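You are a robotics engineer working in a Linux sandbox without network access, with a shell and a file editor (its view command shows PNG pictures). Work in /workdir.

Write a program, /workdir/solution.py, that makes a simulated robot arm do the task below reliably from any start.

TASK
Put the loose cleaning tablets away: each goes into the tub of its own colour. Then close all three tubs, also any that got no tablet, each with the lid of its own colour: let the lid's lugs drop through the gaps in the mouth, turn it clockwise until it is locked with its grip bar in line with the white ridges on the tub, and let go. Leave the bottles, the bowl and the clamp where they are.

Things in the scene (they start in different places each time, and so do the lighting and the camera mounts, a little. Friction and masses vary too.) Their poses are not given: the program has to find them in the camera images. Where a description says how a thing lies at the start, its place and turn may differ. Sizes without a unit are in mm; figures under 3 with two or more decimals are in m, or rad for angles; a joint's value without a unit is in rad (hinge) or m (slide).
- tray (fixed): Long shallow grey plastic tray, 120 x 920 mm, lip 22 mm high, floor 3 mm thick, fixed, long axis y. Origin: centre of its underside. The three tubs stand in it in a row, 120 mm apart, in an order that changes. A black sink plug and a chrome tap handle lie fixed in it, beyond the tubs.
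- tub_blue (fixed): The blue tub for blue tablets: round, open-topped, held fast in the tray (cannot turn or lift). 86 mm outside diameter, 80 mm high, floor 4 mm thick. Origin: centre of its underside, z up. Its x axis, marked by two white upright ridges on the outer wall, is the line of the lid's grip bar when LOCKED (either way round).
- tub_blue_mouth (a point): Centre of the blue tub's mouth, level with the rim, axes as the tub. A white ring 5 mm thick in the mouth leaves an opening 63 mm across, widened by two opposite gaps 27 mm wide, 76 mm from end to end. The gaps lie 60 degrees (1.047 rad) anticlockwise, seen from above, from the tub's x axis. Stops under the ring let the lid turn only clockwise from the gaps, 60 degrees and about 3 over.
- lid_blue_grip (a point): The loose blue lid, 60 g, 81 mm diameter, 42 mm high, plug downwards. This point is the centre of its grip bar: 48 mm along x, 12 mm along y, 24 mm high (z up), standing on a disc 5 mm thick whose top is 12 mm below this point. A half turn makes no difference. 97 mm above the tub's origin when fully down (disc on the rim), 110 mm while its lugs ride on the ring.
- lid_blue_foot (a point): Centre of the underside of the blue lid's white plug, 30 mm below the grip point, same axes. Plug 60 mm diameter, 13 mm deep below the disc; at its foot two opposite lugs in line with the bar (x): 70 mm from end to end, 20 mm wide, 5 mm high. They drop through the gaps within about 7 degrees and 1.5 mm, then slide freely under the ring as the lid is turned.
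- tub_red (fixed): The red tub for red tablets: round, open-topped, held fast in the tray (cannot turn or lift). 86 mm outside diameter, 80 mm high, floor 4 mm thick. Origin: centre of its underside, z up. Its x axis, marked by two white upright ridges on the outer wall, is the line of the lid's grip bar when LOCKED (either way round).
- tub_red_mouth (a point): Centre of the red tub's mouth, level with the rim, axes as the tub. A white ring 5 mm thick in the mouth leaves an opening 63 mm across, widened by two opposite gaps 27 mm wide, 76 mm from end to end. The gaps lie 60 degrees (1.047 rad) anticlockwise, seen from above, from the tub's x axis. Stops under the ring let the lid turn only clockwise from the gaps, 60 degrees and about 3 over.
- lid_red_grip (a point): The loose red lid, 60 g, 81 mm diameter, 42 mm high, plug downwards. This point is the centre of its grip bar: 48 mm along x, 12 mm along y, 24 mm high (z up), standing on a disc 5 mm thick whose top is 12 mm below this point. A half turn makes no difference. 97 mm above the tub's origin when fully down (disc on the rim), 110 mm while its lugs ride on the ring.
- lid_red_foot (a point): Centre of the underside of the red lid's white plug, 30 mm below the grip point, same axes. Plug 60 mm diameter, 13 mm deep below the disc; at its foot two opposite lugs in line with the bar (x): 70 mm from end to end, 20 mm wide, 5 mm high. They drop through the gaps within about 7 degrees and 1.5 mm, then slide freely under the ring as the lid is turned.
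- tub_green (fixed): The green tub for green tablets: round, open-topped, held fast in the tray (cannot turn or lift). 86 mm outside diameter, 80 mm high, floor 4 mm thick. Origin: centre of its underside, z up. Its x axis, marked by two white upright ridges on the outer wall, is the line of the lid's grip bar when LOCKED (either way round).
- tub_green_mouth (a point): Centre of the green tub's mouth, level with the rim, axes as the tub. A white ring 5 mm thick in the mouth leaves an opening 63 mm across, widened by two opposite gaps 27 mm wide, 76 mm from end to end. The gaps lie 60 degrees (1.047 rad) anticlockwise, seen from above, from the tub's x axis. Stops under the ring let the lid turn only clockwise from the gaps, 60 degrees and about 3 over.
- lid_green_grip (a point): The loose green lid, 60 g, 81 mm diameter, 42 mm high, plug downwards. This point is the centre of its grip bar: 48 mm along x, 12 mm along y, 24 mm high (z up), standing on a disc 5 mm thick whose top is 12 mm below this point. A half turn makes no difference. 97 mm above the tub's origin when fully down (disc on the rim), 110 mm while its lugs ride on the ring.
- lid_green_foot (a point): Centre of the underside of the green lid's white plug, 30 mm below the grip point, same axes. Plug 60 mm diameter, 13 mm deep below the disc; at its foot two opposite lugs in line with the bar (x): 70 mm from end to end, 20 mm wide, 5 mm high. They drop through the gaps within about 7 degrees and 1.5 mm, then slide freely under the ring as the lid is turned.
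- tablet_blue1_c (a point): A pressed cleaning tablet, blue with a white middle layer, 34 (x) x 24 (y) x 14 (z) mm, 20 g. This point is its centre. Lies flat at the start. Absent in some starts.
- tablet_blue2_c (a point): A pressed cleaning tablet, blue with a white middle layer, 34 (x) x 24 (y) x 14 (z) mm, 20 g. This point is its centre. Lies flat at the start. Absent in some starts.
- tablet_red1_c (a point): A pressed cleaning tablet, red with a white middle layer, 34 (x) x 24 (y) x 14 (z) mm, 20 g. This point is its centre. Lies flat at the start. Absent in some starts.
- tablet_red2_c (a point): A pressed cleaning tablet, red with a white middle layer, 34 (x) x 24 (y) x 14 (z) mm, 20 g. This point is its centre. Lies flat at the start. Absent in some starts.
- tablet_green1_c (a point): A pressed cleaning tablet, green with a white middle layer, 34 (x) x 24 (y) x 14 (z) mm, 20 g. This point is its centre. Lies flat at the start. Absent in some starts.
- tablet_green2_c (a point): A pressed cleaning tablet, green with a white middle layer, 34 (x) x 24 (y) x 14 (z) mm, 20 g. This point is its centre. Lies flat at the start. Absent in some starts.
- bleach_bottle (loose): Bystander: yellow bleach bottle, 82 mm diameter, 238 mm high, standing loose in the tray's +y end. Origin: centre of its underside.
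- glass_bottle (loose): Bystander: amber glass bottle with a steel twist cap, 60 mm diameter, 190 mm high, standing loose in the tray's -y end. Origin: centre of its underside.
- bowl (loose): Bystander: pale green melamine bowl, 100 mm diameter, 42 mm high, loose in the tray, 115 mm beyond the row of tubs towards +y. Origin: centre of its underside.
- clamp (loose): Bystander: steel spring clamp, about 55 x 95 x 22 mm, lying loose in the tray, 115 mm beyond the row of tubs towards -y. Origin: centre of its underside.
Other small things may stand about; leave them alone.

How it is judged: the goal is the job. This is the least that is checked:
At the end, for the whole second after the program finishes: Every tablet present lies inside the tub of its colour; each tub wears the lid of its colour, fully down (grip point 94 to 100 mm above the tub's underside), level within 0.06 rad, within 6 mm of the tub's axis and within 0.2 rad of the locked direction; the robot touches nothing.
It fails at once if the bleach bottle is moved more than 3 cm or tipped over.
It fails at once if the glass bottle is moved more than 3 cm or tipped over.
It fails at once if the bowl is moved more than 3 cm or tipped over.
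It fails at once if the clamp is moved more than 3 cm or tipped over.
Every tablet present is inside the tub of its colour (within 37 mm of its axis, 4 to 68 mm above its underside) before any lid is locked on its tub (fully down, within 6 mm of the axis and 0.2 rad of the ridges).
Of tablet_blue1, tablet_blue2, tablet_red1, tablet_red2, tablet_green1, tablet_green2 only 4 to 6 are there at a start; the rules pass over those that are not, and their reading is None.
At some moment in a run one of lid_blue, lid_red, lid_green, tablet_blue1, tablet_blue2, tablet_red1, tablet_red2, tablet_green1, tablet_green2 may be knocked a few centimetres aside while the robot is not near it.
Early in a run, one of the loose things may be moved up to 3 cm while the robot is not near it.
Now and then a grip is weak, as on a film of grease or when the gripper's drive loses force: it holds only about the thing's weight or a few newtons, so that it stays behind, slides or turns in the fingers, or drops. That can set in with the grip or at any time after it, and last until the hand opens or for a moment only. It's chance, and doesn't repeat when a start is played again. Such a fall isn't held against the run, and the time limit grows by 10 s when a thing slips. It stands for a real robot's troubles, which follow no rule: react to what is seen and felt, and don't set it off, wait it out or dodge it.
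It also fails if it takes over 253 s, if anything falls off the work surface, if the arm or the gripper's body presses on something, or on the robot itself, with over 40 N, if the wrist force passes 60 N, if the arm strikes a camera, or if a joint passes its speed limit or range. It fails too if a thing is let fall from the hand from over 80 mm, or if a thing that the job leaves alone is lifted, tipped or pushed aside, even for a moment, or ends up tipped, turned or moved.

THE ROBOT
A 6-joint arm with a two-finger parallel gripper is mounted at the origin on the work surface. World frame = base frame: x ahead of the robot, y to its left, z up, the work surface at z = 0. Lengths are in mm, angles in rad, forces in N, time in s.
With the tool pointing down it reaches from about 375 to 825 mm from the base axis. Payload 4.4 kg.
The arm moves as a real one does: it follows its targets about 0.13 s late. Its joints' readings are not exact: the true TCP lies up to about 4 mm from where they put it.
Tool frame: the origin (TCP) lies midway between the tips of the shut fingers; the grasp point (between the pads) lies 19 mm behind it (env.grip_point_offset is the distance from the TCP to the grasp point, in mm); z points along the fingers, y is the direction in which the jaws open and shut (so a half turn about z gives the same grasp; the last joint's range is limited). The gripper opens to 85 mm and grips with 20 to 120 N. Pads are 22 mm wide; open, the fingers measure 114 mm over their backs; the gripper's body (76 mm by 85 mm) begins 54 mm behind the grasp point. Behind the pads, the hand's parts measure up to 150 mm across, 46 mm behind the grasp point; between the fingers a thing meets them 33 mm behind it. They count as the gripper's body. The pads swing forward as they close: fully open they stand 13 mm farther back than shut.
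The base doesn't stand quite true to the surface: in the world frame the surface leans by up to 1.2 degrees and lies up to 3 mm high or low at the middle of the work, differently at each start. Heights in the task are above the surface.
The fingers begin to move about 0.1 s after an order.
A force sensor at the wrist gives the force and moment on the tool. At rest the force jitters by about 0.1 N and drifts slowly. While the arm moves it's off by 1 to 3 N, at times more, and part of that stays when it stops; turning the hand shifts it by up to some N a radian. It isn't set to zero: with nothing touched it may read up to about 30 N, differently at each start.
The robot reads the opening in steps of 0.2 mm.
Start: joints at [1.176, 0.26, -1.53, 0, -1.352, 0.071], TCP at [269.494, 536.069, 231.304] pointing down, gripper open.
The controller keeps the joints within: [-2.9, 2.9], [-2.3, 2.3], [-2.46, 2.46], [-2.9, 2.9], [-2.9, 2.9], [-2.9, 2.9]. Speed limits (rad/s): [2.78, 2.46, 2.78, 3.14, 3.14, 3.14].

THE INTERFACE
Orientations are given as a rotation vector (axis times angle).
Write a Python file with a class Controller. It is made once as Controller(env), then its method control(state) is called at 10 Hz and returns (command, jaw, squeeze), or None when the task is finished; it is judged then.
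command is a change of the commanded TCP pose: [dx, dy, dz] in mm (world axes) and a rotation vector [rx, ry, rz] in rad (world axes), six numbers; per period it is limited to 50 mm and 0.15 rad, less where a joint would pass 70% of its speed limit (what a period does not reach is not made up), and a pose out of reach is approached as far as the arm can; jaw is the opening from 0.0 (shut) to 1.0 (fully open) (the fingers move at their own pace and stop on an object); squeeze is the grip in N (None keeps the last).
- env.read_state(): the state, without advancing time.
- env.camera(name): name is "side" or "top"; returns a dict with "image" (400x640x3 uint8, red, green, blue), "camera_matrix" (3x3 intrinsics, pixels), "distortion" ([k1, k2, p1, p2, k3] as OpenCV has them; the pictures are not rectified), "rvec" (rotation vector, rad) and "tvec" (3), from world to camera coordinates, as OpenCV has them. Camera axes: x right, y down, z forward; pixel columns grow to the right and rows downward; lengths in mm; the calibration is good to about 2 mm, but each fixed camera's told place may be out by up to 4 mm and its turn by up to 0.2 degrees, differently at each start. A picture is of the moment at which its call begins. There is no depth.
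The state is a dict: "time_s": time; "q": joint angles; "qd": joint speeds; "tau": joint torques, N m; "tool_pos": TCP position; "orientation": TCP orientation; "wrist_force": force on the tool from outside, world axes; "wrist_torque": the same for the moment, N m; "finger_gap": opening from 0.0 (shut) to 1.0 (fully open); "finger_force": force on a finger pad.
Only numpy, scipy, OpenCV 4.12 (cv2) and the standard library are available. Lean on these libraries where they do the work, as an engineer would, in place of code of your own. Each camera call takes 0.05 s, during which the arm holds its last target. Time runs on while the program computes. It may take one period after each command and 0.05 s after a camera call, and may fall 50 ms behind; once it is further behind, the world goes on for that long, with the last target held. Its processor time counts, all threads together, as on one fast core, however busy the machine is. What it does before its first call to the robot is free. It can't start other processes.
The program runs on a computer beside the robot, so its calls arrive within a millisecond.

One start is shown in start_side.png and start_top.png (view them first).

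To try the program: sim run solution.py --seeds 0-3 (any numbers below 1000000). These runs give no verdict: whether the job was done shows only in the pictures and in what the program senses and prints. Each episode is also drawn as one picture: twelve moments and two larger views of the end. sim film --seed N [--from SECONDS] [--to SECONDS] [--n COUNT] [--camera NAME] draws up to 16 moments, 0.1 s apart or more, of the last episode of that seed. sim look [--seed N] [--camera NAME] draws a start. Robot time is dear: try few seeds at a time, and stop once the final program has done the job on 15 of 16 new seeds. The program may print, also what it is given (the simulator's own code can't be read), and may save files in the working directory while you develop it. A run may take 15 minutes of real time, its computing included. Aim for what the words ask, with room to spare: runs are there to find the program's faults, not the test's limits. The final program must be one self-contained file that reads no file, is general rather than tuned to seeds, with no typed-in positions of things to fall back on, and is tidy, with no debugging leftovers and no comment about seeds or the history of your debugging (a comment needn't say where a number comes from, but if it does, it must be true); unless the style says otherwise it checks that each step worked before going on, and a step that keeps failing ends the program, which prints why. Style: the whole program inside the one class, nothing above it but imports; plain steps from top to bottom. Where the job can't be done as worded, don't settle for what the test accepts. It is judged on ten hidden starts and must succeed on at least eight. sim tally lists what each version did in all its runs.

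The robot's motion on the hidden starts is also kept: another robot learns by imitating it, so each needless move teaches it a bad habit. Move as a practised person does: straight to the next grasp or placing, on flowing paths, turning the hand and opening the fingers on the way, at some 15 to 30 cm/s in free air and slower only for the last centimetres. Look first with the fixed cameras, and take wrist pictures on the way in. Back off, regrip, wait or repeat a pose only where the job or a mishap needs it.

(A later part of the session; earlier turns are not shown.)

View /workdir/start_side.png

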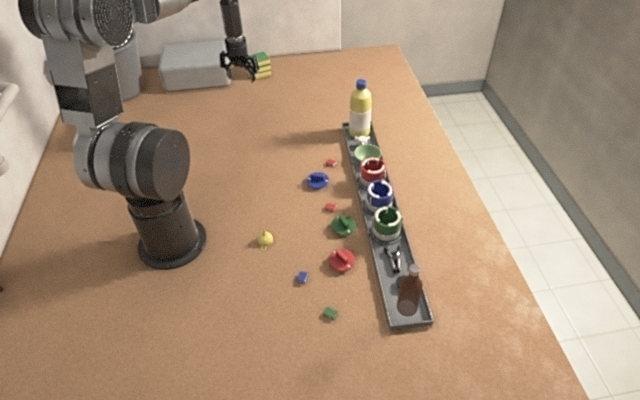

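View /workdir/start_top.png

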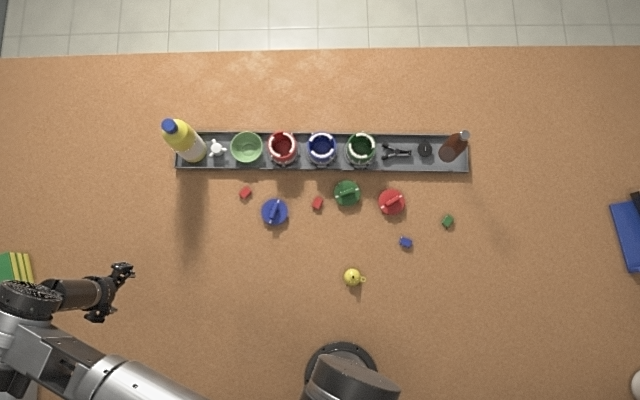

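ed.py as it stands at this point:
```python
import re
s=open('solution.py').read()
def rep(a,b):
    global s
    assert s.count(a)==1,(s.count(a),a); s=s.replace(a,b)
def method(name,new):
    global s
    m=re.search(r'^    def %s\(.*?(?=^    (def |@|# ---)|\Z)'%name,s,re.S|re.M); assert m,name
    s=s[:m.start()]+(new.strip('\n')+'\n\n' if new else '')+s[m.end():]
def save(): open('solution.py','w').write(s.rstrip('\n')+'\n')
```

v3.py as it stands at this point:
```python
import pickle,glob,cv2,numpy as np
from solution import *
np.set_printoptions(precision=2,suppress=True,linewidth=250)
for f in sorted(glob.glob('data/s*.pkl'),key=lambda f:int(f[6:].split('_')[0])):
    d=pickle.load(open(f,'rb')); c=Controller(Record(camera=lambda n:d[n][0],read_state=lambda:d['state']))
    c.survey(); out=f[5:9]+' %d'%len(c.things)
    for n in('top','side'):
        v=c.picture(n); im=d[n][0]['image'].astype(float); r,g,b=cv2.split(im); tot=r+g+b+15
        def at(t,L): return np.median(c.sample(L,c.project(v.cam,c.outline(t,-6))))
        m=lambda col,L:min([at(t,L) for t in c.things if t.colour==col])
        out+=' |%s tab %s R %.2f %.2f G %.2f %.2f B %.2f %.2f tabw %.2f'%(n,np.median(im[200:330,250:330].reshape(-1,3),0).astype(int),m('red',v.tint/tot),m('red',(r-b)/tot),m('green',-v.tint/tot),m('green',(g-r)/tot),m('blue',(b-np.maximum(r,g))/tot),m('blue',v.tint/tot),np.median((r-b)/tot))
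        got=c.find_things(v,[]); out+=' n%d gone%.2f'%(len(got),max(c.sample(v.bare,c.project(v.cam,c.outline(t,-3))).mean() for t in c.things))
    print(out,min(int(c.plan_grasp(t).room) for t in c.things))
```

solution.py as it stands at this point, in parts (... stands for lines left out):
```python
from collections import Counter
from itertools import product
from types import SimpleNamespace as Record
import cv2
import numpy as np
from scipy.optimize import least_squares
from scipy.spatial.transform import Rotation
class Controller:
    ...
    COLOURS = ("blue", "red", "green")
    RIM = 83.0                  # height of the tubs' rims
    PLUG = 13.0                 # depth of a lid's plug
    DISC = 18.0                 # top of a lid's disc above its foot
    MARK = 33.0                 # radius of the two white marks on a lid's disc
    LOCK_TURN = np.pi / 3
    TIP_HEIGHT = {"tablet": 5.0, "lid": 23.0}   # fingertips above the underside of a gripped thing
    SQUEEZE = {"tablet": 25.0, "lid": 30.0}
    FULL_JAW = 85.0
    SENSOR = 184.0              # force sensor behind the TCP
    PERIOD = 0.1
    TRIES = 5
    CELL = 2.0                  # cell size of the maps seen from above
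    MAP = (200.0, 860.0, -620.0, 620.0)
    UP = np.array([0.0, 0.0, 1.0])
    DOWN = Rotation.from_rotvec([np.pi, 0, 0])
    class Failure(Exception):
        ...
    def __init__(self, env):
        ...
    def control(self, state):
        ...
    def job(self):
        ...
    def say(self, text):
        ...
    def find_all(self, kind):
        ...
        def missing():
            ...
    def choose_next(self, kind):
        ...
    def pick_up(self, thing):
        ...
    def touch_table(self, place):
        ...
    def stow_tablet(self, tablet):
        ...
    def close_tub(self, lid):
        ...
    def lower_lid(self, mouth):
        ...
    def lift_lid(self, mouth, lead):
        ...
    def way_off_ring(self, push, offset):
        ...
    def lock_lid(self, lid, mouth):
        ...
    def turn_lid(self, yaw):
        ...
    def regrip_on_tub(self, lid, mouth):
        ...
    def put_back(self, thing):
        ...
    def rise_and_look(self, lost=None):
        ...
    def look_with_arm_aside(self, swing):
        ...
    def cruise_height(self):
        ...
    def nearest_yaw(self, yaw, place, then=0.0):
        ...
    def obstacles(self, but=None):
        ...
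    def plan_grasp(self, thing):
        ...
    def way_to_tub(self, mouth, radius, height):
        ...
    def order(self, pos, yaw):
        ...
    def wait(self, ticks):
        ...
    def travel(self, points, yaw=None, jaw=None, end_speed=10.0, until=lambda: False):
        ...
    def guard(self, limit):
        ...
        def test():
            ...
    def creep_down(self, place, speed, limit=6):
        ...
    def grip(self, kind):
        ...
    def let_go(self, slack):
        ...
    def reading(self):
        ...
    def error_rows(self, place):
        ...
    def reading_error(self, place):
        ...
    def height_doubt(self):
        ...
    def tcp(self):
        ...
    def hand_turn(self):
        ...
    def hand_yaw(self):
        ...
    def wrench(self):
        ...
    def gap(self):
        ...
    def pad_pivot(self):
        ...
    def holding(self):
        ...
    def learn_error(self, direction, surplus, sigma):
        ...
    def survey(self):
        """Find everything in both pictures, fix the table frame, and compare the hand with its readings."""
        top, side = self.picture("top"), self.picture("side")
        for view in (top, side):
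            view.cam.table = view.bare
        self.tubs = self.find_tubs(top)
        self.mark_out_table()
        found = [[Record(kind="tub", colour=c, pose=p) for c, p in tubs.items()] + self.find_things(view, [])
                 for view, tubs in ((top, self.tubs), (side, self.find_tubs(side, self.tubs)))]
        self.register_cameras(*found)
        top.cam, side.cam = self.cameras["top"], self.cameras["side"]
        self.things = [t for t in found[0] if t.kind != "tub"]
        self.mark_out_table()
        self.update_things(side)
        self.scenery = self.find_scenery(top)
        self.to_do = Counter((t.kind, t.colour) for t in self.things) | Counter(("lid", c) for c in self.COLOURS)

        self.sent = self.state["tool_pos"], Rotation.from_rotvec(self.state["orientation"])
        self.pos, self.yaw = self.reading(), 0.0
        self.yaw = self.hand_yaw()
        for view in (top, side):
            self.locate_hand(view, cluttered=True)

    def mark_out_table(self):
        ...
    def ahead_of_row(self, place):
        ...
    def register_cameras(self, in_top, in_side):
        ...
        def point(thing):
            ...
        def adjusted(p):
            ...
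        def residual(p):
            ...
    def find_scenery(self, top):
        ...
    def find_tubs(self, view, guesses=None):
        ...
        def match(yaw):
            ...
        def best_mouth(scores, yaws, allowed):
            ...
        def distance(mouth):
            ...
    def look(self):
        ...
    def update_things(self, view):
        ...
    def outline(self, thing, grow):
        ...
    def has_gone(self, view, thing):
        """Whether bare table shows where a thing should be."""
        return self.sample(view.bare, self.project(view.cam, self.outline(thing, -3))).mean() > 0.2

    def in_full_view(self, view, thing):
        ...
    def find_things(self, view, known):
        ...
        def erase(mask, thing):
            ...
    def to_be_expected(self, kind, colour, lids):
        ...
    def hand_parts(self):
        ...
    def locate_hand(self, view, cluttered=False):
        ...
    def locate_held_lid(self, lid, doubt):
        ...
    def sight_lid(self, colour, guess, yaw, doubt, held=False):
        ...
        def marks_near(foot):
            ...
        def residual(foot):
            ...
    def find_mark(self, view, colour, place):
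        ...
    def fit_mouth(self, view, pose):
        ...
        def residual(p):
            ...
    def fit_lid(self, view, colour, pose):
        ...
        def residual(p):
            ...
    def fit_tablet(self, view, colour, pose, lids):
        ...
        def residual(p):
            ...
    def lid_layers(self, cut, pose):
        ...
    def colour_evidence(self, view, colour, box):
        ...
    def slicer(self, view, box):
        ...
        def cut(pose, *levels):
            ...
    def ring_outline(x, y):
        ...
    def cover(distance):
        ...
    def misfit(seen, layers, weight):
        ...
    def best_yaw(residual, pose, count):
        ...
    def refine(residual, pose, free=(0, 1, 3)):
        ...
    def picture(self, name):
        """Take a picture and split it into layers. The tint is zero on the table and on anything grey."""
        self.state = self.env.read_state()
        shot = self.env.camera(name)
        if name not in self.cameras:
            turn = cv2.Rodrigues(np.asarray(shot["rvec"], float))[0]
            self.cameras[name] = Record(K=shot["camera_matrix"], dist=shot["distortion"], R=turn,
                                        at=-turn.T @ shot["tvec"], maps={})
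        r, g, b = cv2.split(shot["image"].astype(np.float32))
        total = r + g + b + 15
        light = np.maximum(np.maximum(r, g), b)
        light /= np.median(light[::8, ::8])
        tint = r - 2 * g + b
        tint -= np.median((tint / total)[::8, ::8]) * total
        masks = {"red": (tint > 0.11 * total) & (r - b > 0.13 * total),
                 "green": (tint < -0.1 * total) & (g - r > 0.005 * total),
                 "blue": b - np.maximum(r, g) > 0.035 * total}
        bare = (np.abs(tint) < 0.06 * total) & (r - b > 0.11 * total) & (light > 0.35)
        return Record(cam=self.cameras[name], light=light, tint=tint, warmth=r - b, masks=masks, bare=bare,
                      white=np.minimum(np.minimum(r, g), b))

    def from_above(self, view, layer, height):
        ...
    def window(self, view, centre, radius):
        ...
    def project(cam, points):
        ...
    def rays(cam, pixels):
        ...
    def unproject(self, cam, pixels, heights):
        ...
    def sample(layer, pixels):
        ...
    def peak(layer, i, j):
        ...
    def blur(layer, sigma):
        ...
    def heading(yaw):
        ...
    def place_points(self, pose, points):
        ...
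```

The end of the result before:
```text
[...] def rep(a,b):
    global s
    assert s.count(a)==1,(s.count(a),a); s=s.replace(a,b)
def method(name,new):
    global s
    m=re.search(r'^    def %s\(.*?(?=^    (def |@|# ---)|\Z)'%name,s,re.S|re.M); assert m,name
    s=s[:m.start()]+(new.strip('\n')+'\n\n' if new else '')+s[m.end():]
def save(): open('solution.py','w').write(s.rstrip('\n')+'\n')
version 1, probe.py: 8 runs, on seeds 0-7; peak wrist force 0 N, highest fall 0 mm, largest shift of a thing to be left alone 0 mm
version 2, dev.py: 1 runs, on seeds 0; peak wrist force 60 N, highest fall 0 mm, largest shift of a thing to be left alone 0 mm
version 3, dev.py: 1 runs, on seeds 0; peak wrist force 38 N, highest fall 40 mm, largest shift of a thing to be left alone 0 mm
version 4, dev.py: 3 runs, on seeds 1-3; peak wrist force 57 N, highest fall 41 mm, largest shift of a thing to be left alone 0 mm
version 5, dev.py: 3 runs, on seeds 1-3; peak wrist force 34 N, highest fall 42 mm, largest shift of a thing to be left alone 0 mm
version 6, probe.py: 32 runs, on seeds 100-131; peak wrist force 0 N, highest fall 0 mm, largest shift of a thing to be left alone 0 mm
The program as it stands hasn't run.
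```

```bash
cd /workdir && cp solution.py sol_b.py && cat > e5.py <<'E'
from ed import *
rep('''        self.update_things(side)
        self.scenery''','''        self.things += self.find_things(side, self.things)
        self.scenery''')
rep('''(tint > 0.11 * total) & (r - b > 0.13 * total)''','''(tint > 0.09 * total) & (r - b > 0.13 * total)''')
rep('''(tint < -0.1 * total) & (g - r > 0.005 * total)''','''(tint < -0.08 * total) & (g - r > -0.015 * total)''')
rep('''> 0.035 * total}''','''> 0.022 * total}''')
rep('''        return self.sample(view.bare, self.project(view.cam, self.outline(thing, -3))).mean() > 0.2
''','''        edge = self.project(view.cam, self.outline(thing, -3))
        return self.sample(view.bare, edge).mean() > 0.2
''')
save()
E
python3 e5.py; python3 v3.py
```

```text
s0_8 7 |top tab [179 140 106] R 0.19 0.24 G 0.19 0.07 B 0.12 0.11 tabw 0.16 n7 gone0.00 |side tab [213 165 130] R 0.20 0.26 G 0.18 0.05 B 0.07 0.11 tabw 0.14 n7 gone0.03 7
s1_8 7 |top tab [181 140 110] R 0.20 0.24 G 0.22 0.08 B 0.14 0.12 tabw 0.15 n7 gone0.00 |side tab [195 152 123] R 0.16 0.23 G 0.18 0.05 B 0.12 0.11 tabw 0.13 n7 gone0.00 12
s2_8 8 |top tab [168 132 102] R 0.20 0.24 G 0.21 0.08 B 0.15 0.12 tabw 0.16 n8 gone0.00 |side tab [198 151 118] R 0.18 0.25 G 0.14 0.01 B 0.09 0.11 tabw 0.15 n8 gone0.06 12
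s3_8 8 |top tab [174 140 109] R 0.21 0.25 G 0.20 0.08 B 0.15 0.12 tabw 0.15 n8 gone0.00 |side tab [177 138 111] R 0.19 0.25 G 0.15 0.03 B 0.09 0.11 tabw 0.14 n8 gone0.00 7
s4_2 7 |top tab [178 141 108] R 0.19 0.23 G 0.19 0.07 B 0.14 0.12 tabw 0.16 n7 gone0.00 |side tab [167 129 103] R 0.14 0.22 G 0.12 0.00 B 0.10 0.10 tabw 0.14 n7 gone0.03 7
s5_2 9 |top tab [172 138 105] R 0.19 0.23 G 0.19 0.07 B 0.11 0.11 tabw 0.15 n9 gone0.00 |side tab [207 163 129] R 0.17 0.22 G 0.13 0.01 B 0.05 0.09 tabw 0.13 n9 gone0.12 7
s6_2 8 |top tab [177 141 112] R 0.20 0.25 G 0.20 0.07 B 0.15 0.12 tabw 0.15 n8 gone0.00 |side tab [184 148 119] R 0.11 0.20 G 0.14 0.03 B 0.06 0.10 tabw 0.12 n8 gone0.06 12
s7_2 7 |top tab [172 139 106] R 0.19 0.24 G 0.17 0.06 B 0.12 0.12 tabw 0.15 n7 gone0.00 |side tab [109  86  67] R 0.16 0.23 G 0.13 0.03 B 0.09 0.10 tabw 0.14 n7 gone0.00 7
s8_1 8 |top tab [189 145 111] R 0.20 0.27 G 0.19 0.06 B 0.13 0.11 tabw 0.17 n8 gone0.00 |side tab [202 152 120] R 0.19 0.26 G 0.16 0.02 B 0.03 0.11 tabw 0.14 n8 gone0.03 9
s9_1 9 |top tab [178 140 107] R 0.21 0.26 G 0.18 0.06 B 0.14 0.12 tabw 0.16 n9 gone0.00 |side tab [176 138 108] R 0.16 0.24 G 0.10 -0.02 B 0.07 0.10 tabw 0.14 n9 gone0.34 6
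s10_ 8 |top tab [178 141 107] R 0.15 0.22 G 0.15 0.04 B 0.11 0.12 tabw 0.16 n8 gone0.00 |side tab [191 151 119] R 0.16 0.24 G 0.15 0.03 B 0.06 0.10 tabw 0.13 n8 gone0.00 12
s11_ 8 |top tab [182 143 112] R 0.18 0.24 G 0.16 0.05 B 0.11 0.10 tabw 0.15 n8 gone0.06 |side tab [185 145 114] R 0.15 0.22 G 0.12 0.00 B 0.04 0.09 tabw 0.14 n8 gone0.12 12
s12_ 8 |top tab [181 144 109] R 0.19 0.24 G 0.18 0.07 B 0.15 0.13 tabw 0.16 n8 gone0.00 |side tab [192 151 120] R 0.15 0.23 G 0.14 0.02 B 0.10 0.11 tabw 0.14 n8 gone0.06 12
s13_ 9 |top tab [183 144 112] R 0.20 0.25 G 0.19 0.07 B 0.15 0.12 tabw 0.16 n9 gone0.00 |side tab [199 157 125] R 0.17 0.24 G 0.16 0.03 B 0.05 0.10 tabw 0.13 n9 gone0.06 12
s14_ 9 |top tab [181 147 114] R 0.21 0.25 G 0.18 0.07 B 0.14 0.13 tabw 0.14 n9 gone0.00 |side tab [185 148 119] R 0.17 0.21 G 0.14 0.03 B 0.07 0.10 tabw 0.12 n9 gone0.00 6
s15_ 8 |top tab [176 141 108] R 0.19 0.23 G 0.17 0.06 B 0.12 0.11 tabw 0.15 n8 gone0.00 |side tab [180 144 112] R 0.17 0.25 G 0.14 0.03 B 0.05 0.10 tabw 0.15 n8 gone0.06 12
s16_ 7 |top tab [183 143 112] R 0.20 0.25 G 0.19 0.07 B 0.14 0.12 tabw 0.16 n7 gone0.00 |side tab [198 155 122] R 0.18 0.24 G 0.15 0.02 B 0.10 0.11 tabw 0.14 n7 gone0.03 12
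s17_ 8 |top tab [167 135 104] R 0.21 0.24 G 0.17 0.07 B 0.14 0.13 tabw 0.15 n8 gone0.00 |side tab [182 148 116] R 0.18 0.25 G 0.16 0.05 B 0.10 0.12 tabw 0.13 n8 gone0.00 11
s18_ 9 |top tab [187 146 112] R 0.21 0.26 G 0.20 0.07 B 0.13 0.12 tabw 0.16 n9 gone0.00 |side tab [188 146 114] R 0.17 0.25 G 0.12 0.01 B 0.06 0.10 tabw 0.14 n9 gone0.09 9
s19_ 7 |top tab [177 137 107] R 0.19 0.24 G 0.19 0.06 B 0.13 0.11 tabw 0.16 n7 gone0.06 |side tab [197 151 120] R 0.17 0.24 G 0.16 0.03 B 0.07 0.11 tabw 0.15 n7 gone0.06 8
s20_ 7 |top tab [179 138 105] R 0.19 0.24 G 0.20 0.08 B 0.14 0.13 tabw 0.16 n7 gone0.00 |side tab [204 157 122] R 0.16 0.23 G 0.16 0.04 B 0.05 0.10 tabw 0.14 n7 gone0.00 12
s21_ 7 |top tab [176 142 110] R 0.20 0.24 G 0.14 0.04 B 0.13 0.13 tabw 0.15 n7 gone0.00 |side tab [200 159 125] R 0.17 0.22 G 0.10 0.00 B 0.10 0.12 tabw 0.13 n7 gone0.09 12
s22_ 8 |top tab [174 137 105] R 0.18 0.24 G 0.16 0.04 B 0.15 0.13 tabw 0.16 n8 gone0.03 |side tab [175 136 108] R 0.16 0.24 G 0.14 0.01 B 0.09 0.10 tabw 0.14 n8 gone0.03 12
s23_ 7 |top tab [165 135 102] R 0.20 0.23 G 0.19 0.08 B 0.13 0.12 tabw 0.15 n7 gone0.00 |side tab [196 159 126] R 0.19 0.24 G 0.16 0.06 B 0.09 0.12 tabw 0.13 n7 gone0.03 7
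s24_ 9 |top tab [182 139 107] R 0.14 0.21 G 0.17 0.04 B 0.04 0.10 tabw 0.17 n9 gone0.06 |side tab [209 158 123] R 0.17 0.24 G 0.15 0.01 B 0.07 0.10 tabw 0.15 n9 gone0.06 12
s25_ 8 |top tab [177 142 110] R 0.20 0.23 G 0.21 0.09 B 0.14 0.13 tabw 0.15 n8 gone0.00 |side tab [198 157 124] R 0.14 0.21 G 0.14 0.04 B 0.05 0.10 tabw 0.13 n8 gone0.03 7
s26_ 7 |top tab [172 140 107] R 0.23 0.26 G 0.19 0.08 B 0.13 0.13 tabw 0.15 n7 gone0.00 |side tab [168 138 109] R 0.17 0.23 G 0.17 0.06 B 0.06 0.11 tabw 0.13 n7 gone0.00 12
s27_ 9 |top tab [176 145 112] R 0.20 0.24 G 0.18 0.08 B 0.14 0.13 tabw 0.14 n9 gone0.00 |side tab [170 137 109] R 0.16 0.23 G 0.14 0.03 B 0.07 0.10 tabw 0.13 n9 gone0.03 11
s28_ 7 |top tab [185 145 113] R 0.20 0.26 G 0.19 0.06 B 0.14 0.12 tabw 0.15 n7 gone0.00 |side tab [182 144 115] R 0.17 0.23 G 0.16 0.05 B 0.08 0.11 tabw 0.14 n7 gone0.00 7
s29_ 8 |top tab [178 137 105] R 0.19 0.26 G 0.19 0.06 B 0.09 0.10 tabw 0.16 n8 gone0.00 |side tab [192 145 115] R 0.14 0.20 G 0.16 0.03 B 0.06 0.10 tabw 0.14 n8 gone0.03 12
s30_ 8 |top tab [176 138 108] R 0.16 0.23 G 0.14 0.03 B 0.08 0.10 tabw 0.15 n8 gone0.03 |side tab [181 140 112] R 0.17 0.24 G 0.17 0.03 B 0.08 0.10 tabw 0.14 n8 gone0.03 6
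s31_ 7 |top tab [180 144 111] R 0.20 0.25 G 0.17 0.06 B 0.13 0.12 tabw 0.15 n7 gone0.00 |side tab [209 165 130] R 0.19 0.25 G 0.18 0.05 B 0.06 0.10 tabw 0.13 n7 gone0.03 12
s32_ 8 |top tab [180 142 113] R 0.19 0.24 G 0.17 0.06 B 0.14 0.11 tabw 0.15 n8 gone0.00 |side tab [186 144 116] R 0.15 0.22 G 0.14 0.02 B 0.05 0.09 tabw 0.14 n8 gone0.03 12
s33_ 9 |top tab [178 142 110] R 0.17 0.22 G 0.17 0.05 B 0.11 0.11 tabw 0.15 n9 gone0.00 |side tab [201 158 127] R 0.13 0.22 G 0.14 0.02 B 0.13 0.12 tabw 0.13 n9 gone0.00 12
s34_ 8 |top tab [184 144 114] R 0.20 0.25 G 0.17 0.05 B 0.14 0.11 tabw 0.15 n8 gone0.03 |side tab [184 144 117] R 0.16 0.22 G 0.14 0.02 B 0.08 0.09 tabw 0.13 n8 gone0.06 8
s35_ 8 |top tab [176 137 107] R 0.15 0.21 G 0.17 0.05 B 0.12 0.11 tabw 0.16 n8 gone0.03 |side tab [210 164 131] R 0.17 0.24 G 0.14 0.03 B 0.07 0.11 tabw 0.13 n8 gone0.12 12
s36_ 8 |top tab [178 142 110] R 0.22 0.26 G 0.19 0.07 B 0.14 0.12 tabw 0.15 n8 gone0.00 |side tab [167 131 104] R 0.17 0.23 G 0.13 0.01 B 0.06 0.10 tabw 0.14 n8 gone0.06 7
s37_ 7 |top tab [181 147 113] R 0.23 0.26 G 0.19 0.08 B 0.15 0.13 tabw 0.15 n7 gone0.00 |side tab [183 147 114] R 0.17 0.23 G 0.12 0.01 B 0.06 0.10 tabw 0.13 n7 gone0.03 12
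s38_ 8 |top tab [178 142 112] R 0.22 0.27 G 0.19 0.07 B 0.13 0.11 tabw 0.15 n8 gone0.00 |side tab [192 151 122] R 0.19 0.24 G 0.16 0.05 B 0.07 0.10 tabw 0.12 n8 gone0.03 7
s39_ 8 |top tab [178 134 104] R 0.16 0.23 G 0.21 0.07 B 0.13 0.10 tabw 0.17 n8 gone0.03 |side tab [180 137 109] R 0.15 0.24 G 0.17 0.04 B 0.08 0.10 tabw 0.15 n8 gone0.00 12
```

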